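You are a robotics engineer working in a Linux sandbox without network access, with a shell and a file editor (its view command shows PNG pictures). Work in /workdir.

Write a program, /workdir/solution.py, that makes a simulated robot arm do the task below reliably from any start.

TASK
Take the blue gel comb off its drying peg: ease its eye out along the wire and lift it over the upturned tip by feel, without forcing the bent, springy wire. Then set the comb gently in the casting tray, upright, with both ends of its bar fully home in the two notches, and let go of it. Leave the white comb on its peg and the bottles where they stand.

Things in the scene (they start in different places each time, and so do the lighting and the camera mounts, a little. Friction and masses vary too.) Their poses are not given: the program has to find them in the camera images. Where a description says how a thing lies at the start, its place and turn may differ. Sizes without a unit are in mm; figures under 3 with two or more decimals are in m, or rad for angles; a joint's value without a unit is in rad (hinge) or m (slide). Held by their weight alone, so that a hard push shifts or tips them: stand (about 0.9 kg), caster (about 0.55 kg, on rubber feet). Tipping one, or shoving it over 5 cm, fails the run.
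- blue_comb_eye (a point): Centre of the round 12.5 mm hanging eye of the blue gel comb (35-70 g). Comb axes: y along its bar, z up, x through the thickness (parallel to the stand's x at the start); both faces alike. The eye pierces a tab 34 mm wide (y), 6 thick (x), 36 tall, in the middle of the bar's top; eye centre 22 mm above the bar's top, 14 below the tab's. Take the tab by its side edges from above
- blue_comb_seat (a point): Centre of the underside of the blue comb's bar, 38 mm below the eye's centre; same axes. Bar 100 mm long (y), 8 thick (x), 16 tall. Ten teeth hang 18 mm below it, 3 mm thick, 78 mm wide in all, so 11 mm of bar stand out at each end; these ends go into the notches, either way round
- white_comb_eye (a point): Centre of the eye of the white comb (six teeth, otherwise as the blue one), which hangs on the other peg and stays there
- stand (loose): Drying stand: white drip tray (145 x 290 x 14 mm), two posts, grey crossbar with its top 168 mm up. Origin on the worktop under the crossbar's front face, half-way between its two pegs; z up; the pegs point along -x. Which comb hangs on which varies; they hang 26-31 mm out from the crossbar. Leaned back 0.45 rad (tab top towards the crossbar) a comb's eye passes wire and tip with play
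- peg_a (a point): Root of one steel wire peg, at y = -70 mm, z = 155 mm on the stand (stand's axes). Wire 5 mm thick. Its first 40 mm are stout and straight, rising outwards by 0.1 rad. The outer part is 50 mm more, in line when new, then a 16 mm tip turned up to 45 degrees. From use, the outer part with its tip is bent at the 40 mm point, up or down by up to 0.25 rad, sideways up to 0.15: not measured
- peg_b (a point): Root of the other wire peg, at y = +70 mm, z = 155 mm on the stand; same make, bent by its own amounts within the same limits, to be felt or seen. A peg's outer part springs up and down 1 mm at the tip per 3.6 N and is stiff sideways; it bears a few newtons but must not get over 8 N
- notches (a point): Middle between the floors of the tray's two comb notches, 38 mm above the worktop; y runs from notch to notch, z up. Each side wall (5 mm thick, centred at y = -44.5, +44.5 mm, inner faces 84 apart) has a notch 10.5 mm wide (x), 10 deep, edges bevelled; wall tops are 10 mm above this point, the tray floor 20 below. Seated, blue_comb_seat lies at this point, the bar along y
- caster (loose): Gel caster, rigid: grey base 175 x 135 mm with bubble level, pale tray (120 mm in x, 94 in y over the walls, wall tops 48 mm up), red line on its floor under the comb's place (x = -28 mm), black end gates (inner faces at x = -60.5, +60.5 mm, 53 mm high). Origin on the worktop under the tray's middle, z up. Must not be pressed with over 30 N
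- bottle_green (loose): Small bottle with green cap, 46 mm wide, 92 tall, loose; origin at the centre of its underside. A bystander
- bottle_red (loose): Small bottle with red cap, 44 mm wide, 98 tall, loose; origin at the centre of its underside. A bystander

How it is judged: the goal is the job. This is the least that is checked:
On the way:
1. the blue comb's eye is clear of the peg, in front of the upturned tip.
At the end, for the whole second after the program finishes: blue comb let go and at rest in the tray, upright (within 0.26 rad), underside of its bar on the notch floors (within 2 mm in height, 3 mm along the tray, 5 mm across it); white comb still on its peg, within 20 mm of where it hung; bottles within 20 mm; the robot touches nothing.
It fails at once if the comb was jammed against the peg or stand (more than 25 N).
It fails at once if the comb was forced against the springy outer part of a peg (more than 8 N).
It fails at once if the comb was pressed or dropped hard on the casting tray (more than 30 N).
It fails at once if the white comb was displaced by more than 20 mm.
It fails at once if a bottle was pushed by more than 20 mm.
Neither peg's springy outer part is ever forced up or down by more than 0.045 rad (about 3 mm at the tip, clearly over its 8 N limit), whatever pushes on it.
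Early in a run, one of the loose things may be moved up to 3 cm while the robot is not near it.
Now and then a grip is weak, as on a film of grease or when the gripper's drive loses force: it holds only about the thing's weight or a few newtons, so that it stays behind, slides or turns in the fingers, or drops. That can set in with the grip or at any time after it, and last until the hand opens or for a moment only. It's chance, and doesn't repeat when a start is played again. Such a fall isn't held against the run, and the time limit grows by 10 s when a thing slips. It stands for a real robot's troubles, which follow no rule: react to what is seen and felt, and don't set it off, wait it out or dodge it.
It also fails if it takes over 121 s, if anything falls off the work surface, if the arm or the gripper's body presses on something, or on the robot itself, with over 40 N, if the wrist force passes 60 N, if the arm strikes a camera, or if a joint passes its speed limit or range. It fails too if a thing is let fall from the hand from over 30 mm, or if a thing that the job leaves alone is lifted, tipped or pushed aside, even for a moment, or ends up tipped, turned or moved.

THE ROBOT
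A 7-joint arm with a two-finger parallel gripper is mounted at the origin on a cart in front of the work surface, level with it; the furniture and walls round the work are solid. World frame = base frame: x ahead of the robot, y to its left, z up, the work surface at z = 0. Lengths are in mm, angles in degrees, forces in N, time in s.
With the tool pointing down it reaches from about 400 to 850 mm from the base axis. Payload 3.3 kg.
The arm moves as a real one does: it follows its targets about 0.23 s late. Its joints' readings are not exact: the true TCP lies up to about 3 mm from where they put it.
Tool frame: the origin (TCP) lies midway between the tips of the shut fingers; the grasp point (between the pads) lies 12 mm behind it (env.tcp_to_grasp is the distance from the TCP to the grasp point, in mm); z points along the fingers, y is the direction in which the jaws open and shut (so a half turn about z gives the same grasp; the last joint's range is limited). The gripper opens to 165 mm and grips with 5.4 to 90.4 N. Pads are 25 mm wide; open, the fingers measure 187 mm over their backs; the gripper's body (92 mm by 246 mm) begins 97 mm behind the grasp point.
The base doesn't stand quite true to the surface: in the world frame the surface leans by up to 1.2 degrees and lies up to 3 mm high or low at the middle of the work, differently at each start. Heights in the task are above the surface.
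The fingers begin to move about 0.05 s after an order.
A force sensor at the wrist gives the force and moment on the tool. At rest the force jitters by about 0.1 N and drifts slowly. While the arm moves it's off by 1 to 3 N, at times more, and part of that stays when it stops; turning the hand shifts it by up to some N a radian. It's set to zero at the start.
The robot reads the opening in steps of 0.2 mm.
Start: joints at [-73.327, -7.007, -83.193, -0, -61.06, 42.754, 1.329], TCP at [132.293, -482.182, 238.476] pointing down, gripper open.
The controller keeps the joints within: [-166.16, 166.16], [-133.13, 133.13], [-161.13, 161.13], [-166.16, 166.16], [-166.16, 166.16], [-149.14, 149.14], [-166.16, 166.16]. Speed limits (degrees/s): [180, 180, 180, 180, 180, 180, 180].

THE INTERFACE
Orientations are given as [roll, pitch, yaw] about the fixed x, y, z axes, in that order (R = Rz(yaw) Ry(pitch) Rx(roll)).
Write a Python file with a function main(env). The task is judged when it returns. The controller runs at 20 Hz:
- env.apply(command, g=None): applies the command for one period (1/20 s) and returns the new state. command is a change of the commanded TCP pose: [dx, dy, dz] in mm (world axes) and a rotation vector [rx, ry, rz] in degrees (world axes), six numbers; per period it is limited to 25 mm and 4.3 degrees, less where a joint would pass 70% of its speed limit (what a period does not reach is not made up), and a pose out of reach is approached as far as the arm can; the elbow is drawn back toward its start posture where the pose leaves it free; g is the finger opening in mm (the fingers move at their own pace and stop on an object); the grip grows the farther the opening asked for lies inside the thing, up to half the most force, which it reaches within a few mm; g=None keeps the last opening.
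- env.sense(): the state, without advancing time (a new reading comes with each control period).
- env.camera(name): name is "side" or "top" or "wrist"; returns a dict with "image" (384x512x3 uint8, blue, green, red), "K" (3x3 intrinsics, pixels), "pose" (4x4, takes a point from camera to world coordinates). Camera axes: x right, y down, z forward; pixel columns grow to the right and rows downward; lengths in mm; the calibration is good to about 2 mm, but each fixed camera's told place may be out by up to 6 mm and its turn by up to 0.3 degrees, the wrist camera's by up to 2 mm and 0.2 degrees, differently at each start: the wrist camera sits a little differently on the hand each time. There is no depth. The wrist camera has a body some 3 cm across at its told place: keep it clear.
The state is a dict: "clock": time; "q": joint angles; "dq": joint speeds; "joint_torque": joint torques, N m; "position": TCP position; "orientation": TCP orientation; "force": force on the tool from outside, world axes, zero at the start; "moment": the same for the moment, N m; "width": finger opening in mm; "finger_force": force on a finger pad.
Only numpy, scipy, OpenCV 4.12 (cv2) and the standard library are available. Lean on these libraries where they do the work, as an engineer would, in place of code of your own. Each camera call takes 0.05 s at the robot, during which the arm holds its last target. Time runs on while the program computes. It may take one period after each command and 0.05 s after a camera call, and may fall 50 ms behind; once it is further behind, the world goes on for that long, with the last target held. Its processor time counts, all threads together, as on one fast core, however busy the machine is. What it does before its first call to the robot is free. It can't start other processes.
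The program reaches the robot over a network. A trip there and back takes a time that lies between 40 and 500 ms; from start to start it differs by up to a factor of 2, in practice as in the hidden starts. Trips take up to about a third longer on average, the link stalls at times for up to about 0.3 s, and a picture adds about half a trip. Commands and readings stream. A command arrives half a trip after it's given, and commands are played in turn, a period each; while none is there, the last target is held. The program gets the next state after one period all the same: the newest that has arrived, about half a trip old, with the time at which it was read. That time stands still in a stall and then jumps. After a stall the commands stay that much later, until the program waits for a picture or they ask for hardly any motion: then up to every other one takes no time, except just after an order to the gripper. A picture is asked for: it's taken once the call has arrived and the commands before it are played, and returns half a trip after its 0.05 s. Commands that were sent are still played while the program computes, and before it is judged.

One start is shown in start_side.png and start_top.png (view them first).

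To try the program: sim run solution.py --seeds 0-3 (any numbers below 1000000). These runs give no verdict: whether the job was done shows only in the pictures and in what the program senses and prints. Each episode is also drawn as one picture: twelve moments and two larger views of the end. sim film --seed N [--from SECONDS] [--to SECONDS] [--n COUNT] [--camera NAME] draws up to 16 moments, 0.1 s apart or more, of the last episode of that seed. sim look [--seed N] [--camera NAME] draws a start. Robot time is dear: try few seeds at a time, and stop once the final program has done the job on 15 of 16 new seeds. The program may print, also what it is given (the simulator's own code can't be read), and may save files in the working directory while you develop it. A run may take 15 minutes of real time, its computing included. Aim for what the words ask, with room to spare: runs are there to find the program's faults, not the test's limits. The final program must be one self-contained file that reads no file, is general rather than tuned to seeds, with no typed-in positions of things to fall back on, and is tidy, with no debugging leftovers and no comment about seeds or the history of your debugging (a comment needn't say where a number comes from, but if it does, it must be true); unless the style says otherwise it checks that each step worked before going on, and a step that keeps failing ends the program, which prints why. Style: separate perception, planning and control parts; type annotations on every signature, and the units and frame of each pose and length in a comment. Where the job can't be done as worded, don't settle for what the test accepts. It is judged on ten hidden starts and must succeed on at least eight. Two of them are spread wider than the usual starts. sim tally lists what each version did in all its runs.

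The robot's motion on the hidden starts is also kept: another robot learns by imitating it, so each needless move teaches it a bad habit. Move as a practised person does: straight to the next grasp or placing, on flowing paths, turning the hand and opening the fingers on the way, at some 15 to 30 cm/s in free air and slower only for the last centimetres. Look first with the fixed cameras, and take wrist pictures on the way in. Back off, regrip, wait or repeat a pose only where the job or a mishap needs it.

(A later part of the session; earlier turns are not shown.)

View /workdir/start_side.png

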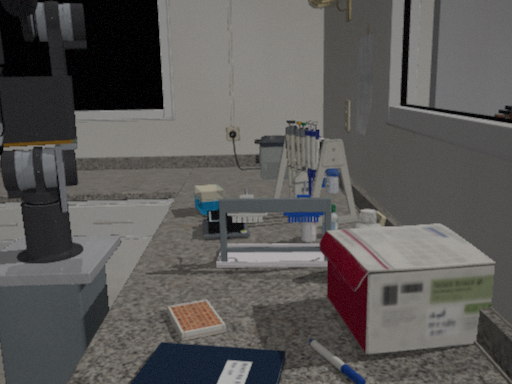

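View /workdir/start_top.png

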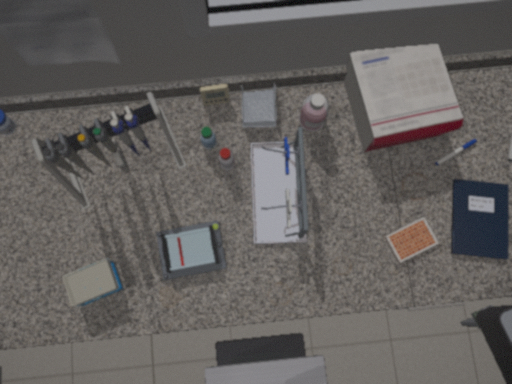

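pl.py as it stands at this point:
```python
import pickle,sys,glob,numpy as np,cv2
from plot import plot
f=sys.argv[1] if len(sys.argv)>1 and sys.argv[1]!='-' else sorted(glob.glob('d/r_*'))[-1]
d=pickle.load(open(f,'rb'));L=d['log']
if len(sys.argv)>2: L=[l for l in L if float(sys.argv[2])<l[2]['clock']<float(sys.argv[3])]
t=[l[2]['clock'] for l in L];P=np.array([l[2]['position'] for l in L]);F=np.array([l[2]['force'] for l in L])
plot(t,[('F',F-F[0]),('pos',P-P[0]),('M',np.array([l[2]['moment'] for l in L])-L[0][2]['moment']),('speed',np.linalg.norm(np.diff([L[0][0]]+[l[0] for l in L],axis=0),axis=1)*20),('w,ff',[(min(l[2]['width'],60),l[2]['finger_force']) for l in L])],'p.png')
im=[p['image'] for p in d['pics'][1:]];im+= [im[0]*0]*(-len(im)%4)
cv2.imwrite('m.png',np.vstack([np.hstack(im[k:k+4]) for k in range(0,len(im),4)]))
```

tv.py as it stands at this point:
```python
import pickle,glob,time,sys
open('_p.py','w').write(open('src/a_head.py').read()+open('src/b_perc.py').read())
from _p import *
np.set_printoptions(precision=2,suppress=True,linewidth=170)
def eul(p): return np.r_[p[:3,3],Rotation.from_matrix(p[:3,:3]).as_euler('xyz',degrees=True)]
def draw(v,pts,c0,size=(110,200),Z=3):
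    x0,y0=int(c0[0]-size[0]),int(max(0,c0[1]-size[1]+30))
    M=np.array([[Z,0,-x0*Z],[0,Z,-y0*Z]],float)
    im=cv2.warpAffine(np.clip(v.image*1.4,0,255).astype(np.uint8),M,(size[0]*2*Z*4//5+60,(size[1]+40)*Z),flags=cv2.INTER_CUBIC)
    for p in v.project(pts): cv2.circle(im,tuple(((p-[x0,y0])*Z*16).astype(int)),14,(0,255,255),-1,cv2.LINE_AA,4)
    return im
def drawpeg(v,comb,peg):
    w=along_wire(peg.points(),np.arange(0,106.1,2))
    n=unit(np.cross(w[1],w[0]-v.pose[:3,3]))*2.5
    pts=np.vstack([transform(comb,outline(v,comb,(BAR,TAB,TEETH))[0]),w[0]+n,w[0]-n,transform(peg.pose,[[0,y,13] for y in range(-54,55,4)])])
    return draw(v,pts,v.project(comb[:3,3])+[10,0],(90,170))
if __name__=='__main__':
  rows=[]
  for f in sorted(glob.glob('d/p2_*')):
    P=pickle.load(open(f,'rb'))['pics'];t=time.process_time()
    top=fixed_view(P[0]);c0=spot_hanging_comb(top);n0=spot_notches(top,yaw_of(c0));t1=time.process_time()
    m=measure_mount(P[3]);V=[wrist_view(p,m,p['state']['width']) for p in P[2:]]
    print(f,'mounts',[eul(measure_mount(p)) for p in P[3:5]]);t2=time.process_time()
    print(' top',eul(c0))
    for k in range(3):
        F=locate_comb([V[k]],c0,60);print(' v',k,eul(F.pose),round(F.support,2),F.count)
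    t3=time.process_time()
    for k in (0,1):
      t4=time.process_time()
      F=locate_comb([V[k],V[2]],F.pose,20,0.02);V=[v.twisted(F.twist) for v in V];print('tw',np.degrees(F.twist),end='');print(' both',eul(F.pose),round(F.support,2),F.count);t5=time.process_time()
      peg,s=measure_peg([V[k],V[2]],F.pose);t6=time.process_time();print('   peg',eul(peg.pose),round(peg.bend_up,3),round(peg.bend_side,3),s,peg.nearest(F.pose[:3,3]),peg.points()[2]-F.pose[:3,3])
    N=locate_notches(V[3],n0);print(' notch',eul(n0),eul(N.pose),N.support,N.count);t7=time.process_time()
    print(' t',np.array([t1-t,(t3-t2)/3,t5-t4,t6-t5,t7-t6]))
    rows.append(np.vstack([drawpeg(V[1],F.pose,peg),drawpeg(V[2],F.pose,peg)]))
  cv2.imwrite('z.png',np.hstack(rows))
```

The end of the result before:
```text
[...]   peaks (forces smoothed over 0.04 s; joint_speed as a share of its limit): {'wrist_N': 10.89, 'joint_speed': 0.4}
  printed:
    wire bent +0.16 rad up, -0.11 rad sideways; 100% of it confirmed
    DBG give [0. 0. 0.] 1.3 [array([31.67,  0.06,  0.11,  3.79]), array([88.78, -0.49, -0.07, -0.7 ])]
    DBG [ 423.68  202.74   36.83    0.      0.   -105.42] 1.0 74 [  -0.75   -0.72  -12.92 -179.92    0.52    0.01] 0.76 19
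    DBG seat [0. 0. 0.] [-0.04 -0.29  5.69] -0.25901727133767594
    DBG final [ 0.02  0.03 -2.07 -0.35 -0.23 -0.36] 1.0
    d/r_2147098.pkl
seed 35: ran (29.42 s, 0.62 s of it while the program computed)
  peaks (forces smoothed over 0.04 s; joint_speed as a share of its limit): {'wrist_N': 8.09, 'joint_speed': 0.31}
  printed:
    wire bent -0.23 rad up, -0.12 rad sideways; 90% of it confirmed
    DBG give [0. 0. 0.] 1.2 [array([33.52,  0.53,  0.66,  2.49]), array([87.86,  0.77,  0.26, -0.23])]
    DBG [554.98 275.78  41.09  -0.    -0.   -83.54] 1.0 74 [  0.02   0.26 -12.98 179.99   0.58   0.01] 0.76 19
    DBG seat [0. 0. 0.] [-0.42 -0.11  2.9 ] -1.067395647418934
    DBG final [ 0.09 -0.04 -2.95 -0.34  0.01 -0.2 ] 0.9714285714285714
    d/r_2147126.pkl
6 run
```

```bash
cd /workdir; python3 pl.py d/r_2146811.pkl; cp p.png p1.png;  python3 pl.py d/r_2146909.pkl; cat > ov.py <<'E'
from tv import *
rows=[]
for f in sys.argv[1:]:
    P=pickle.load(open(f,'rb'))['pics'];top=fixed_view(P[0]);c0,_=spot_hanging_comb(top);n0=spot_notches(top,yaw_of(c0));P=[p for p in P if p['name']=='wrist']
    m=measure_mount(P[0]);V=[wrist_view(p,m,p['state']['width']) for p in P]
    F=locate_comb([V[0]],c0,60);F=locate_comb(V[:2],F.pose,20,.02);V=[v.twisted(F.twist) for v in V]
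    peg,s=measure_peg(V[:2],F.pose);print(f,eul(F.pose),F.support,peg.bend_up,s)
    col=[drawpeg(V[0],F.pose,peg)[:480,100:400],drawpeg(V[1],F.pose,peg)[:560,100:400]]
    if len(V)>3:
        H=locate_held_comb(V[2],GRIP);p=V[2].tool@H.pose;col.append(draw(V[2],transform(p,outline(V[2],p,COMB)[0]),(230,230),(60,60),5)[:300,:300])
        N=locate_notches(V[2],n0);G=locate_comb([V[3]],N.pose@pose_of((0,0,38)),15);col.append(draw(V[3],transform(G.pose,outline(V[3],G.pose,COMB)[0]),V[3].project(G.pose[:3,3]),(90,60),3)[:200,:300])
    else: col.append(np.zeros((500,300,3),np.uint8))
    rows.append(np.vstack(col))
cv2.imwrite('z.png',np.hstack(rows))
E
python3 ov.py d/r_2146795.pkl d/r_2146811.pkl d/r_2146909.pkl d/r_2146818.pkl d/r_2147098.pkl d/r_2147126.pkl
```

View /workdir/p1.png

View /workdir/p.png

View /workdir/z.png

```text
d/r_2146795.pkl [ 597.41 -224.47  151.6     1.4     1.63  -86.97] 0.8097560975609757 0.18102566921560231 0.8717948717948718
Traceback (most recent call last):
  File "/workdir/ov.py", line 10, in <module>
    H=locate_held_comb(V[2],GRIP);p=V[2].tool@H.pose;col.append(draw(V[2],transform(p,outline(V[2],p,COMB)[0]),(230,230),(60,60),5)[:300,:300])
                            ^^^^
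NameError: name 'GRIP' is not defined
```

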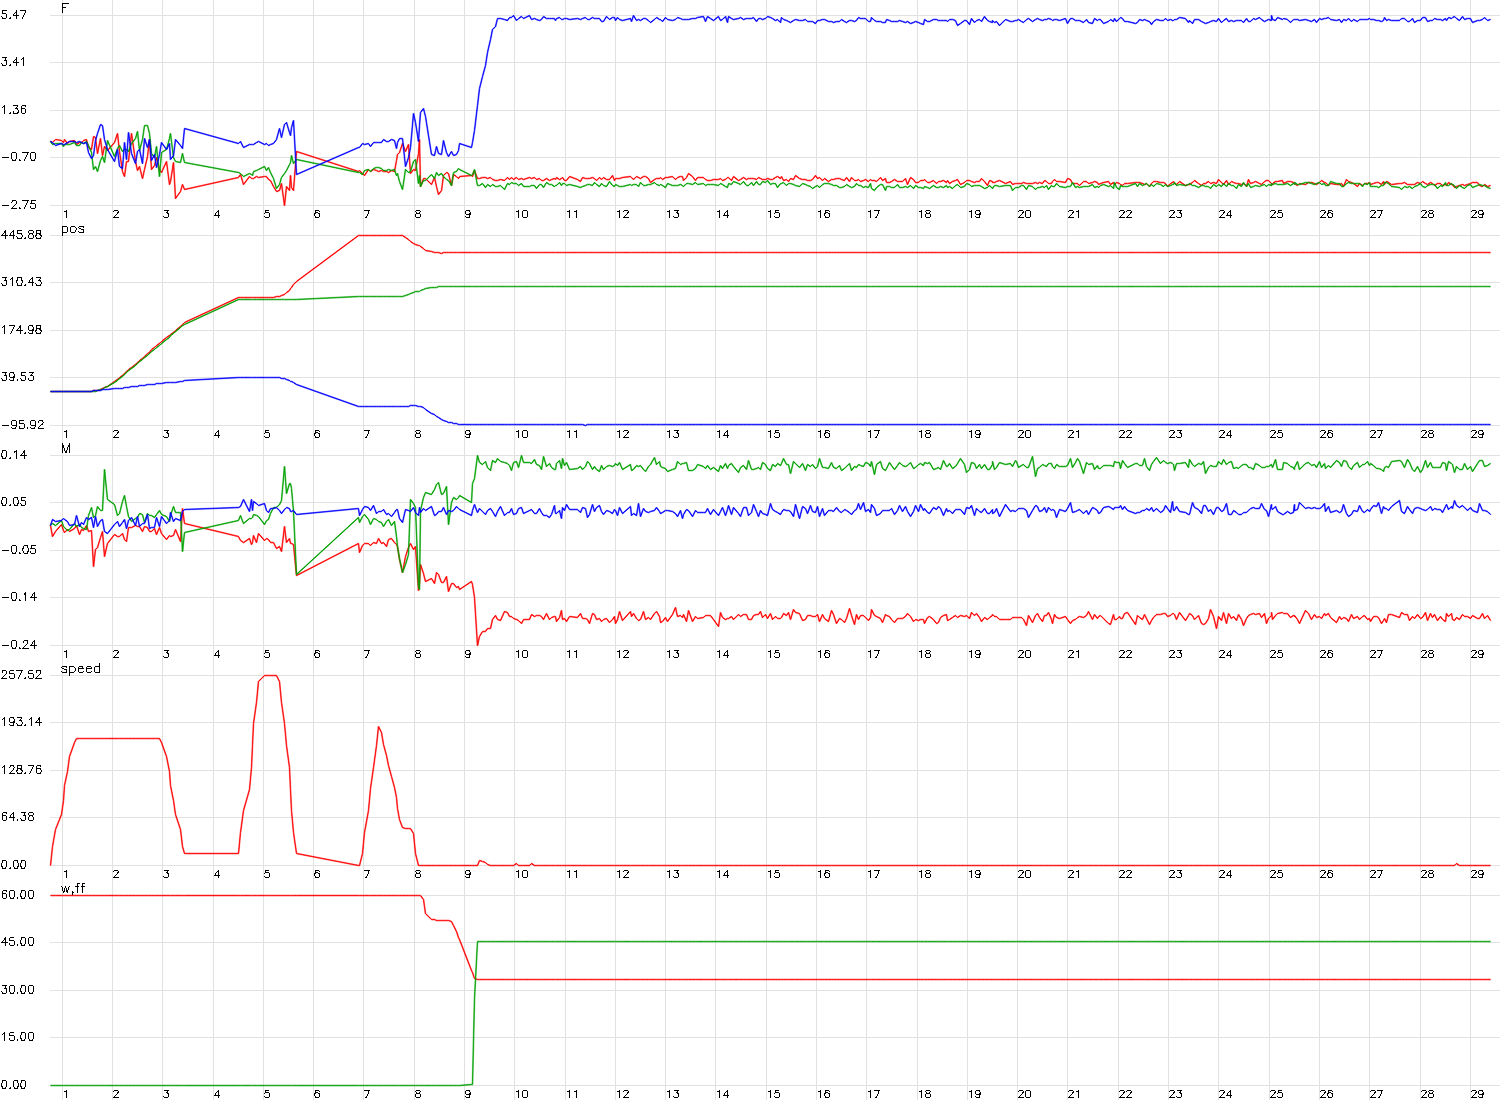

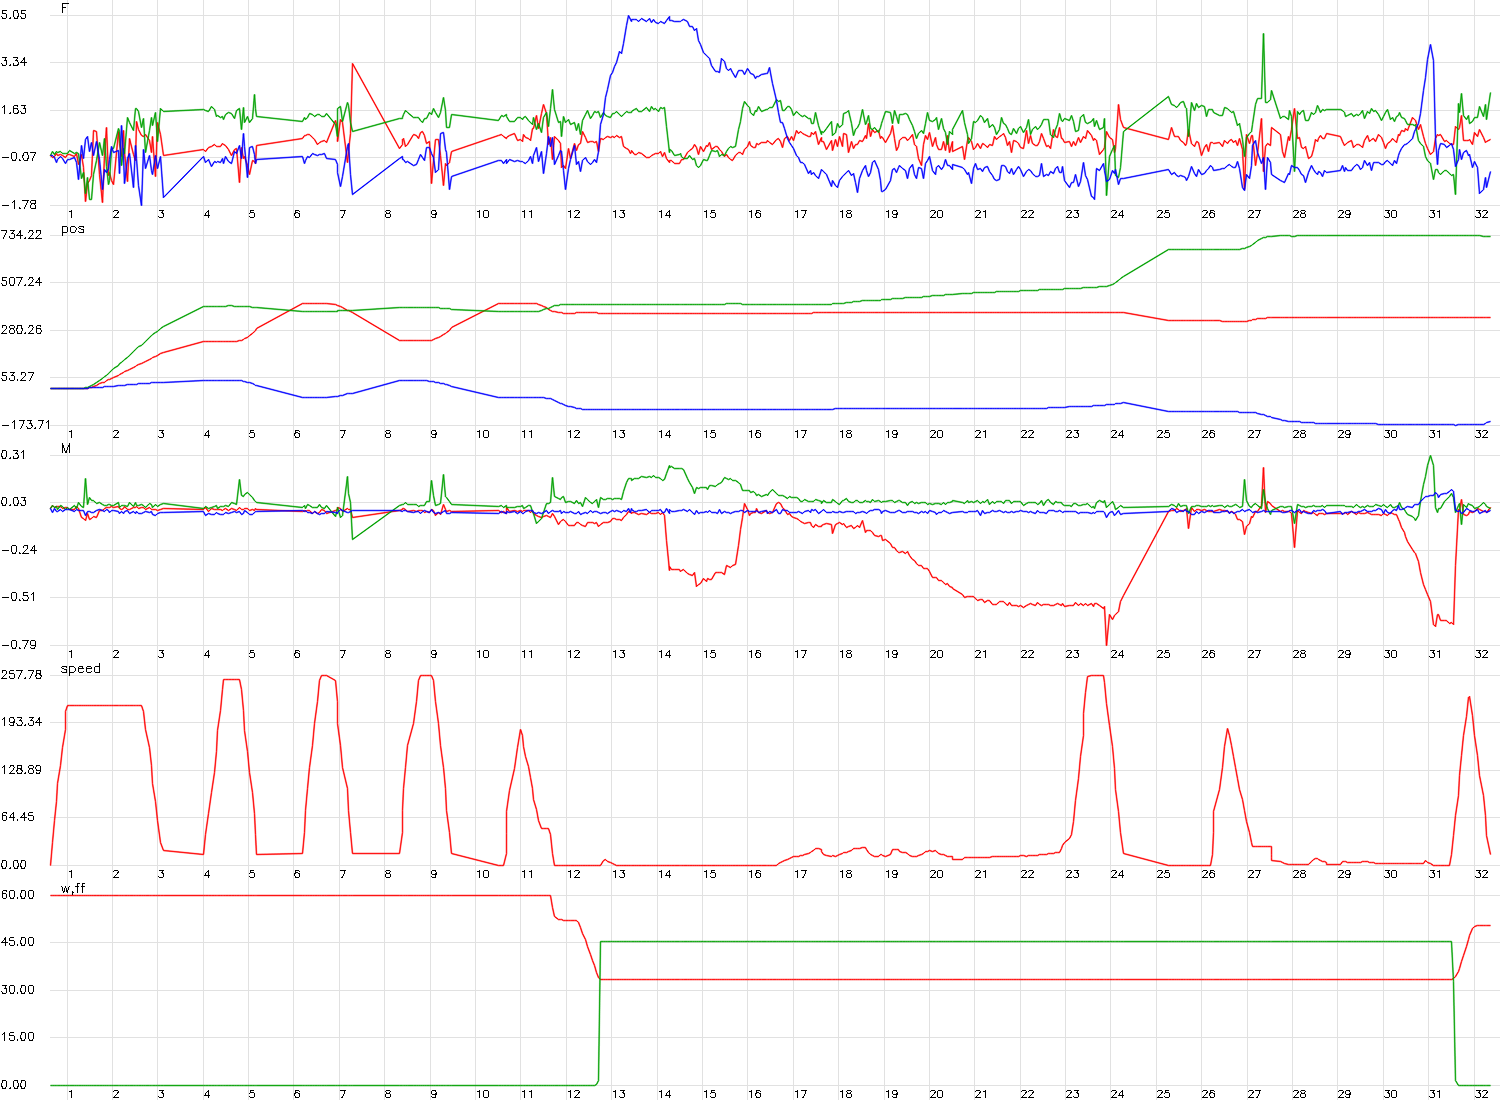

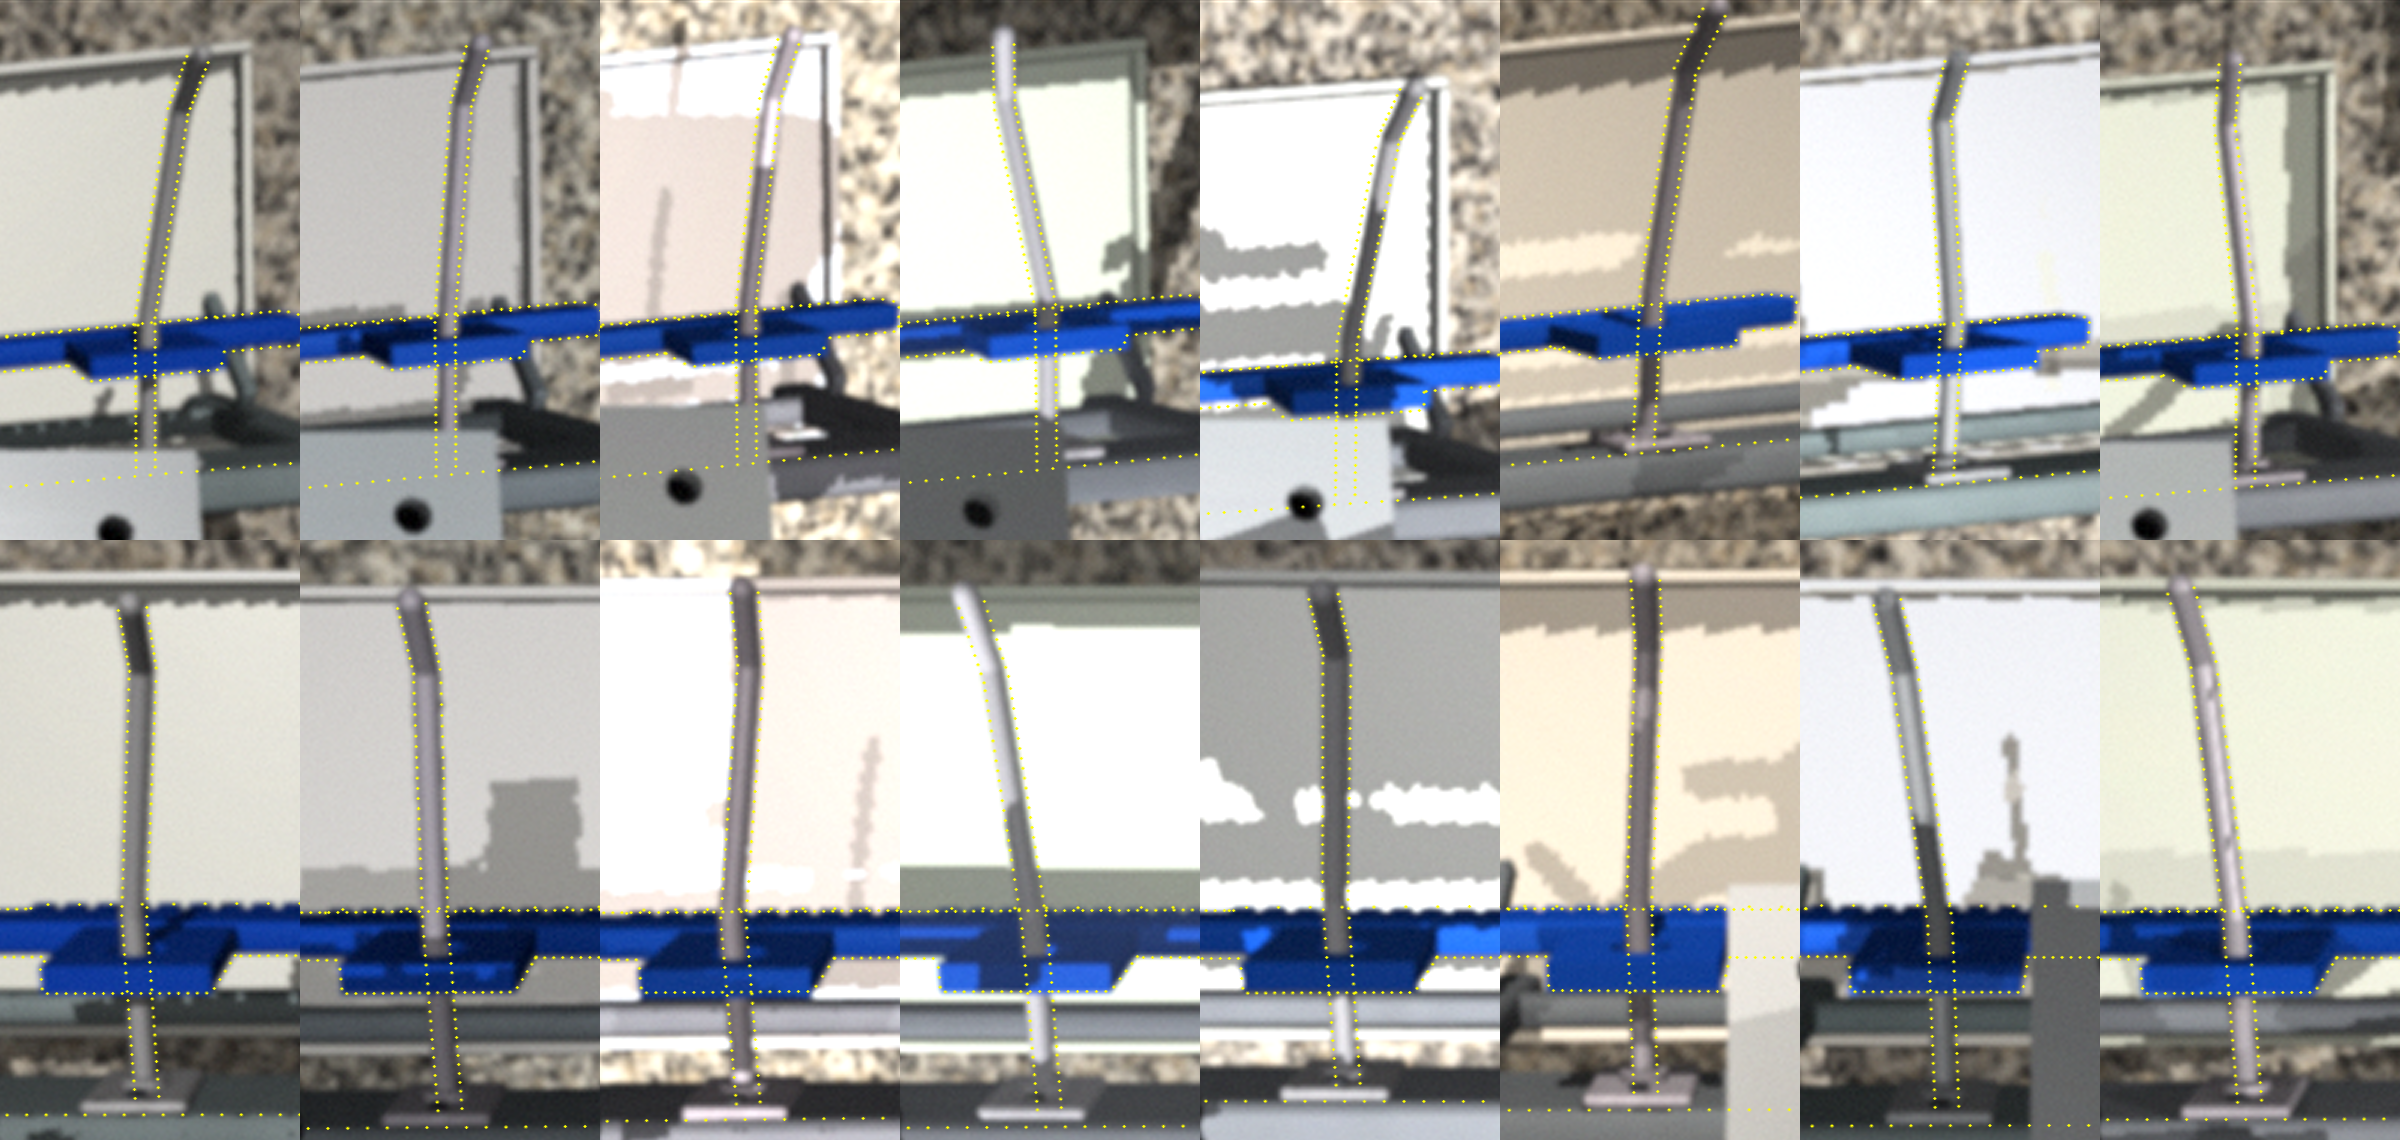

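```bash
cd /workdir; sed -i "s#open('src/b_perc.py').read())#open('src/b_perc.py').read()+open('src/c_plan.py').read())#" tv.py; sed -i 's/    if len(V)>3:/    if len(V)==4:/' ov.py; python3 ov.py d/r_2146795.pkl d/r_2146811.pkl d/r_2146909.pkl d/r_2146818.pkl d/r_2147098.pkl d/r_2147126.pkl
```

View /workdir/z.png

View /workdir/m.png

```text
d/r_2146795.pkl [ 597.41 -224.47  151.6     1.4     1.63  -86.97] 0.8097560975609757 0.18102566921560231 0.8717948717948718
d/r_2146811.pkl [ 527.53 -182.34  152.64    1.56    3.28  -90.98] 0.9106145251396648 0.10709092832354913 0.9230769230769231
d/r_2146909.pkl [ 495.24  -79.24  152.73   -0.54   -0.71 -100.96] 0.5121951219512195 -0.14236446274274092 0.41025641025641024
d/r_2146818.pkl [ 429.72 -208.34  154.99   -0.86    2.31  -97.78] 0.863905325443787 0.03595118600233029 0.9230769230769231
d/r_2147098.pkl [ 613.93 -151.45  148.89    0.72    3.53  -85.13] 0.84 0.15585082092201522 1.0
d/r_2147126.pkl [ 665.07 -203.09  150.52    0.36    3.64  -76.79] 0.7597765363128491 -0.23087813451967917 0.8974358974358975
```

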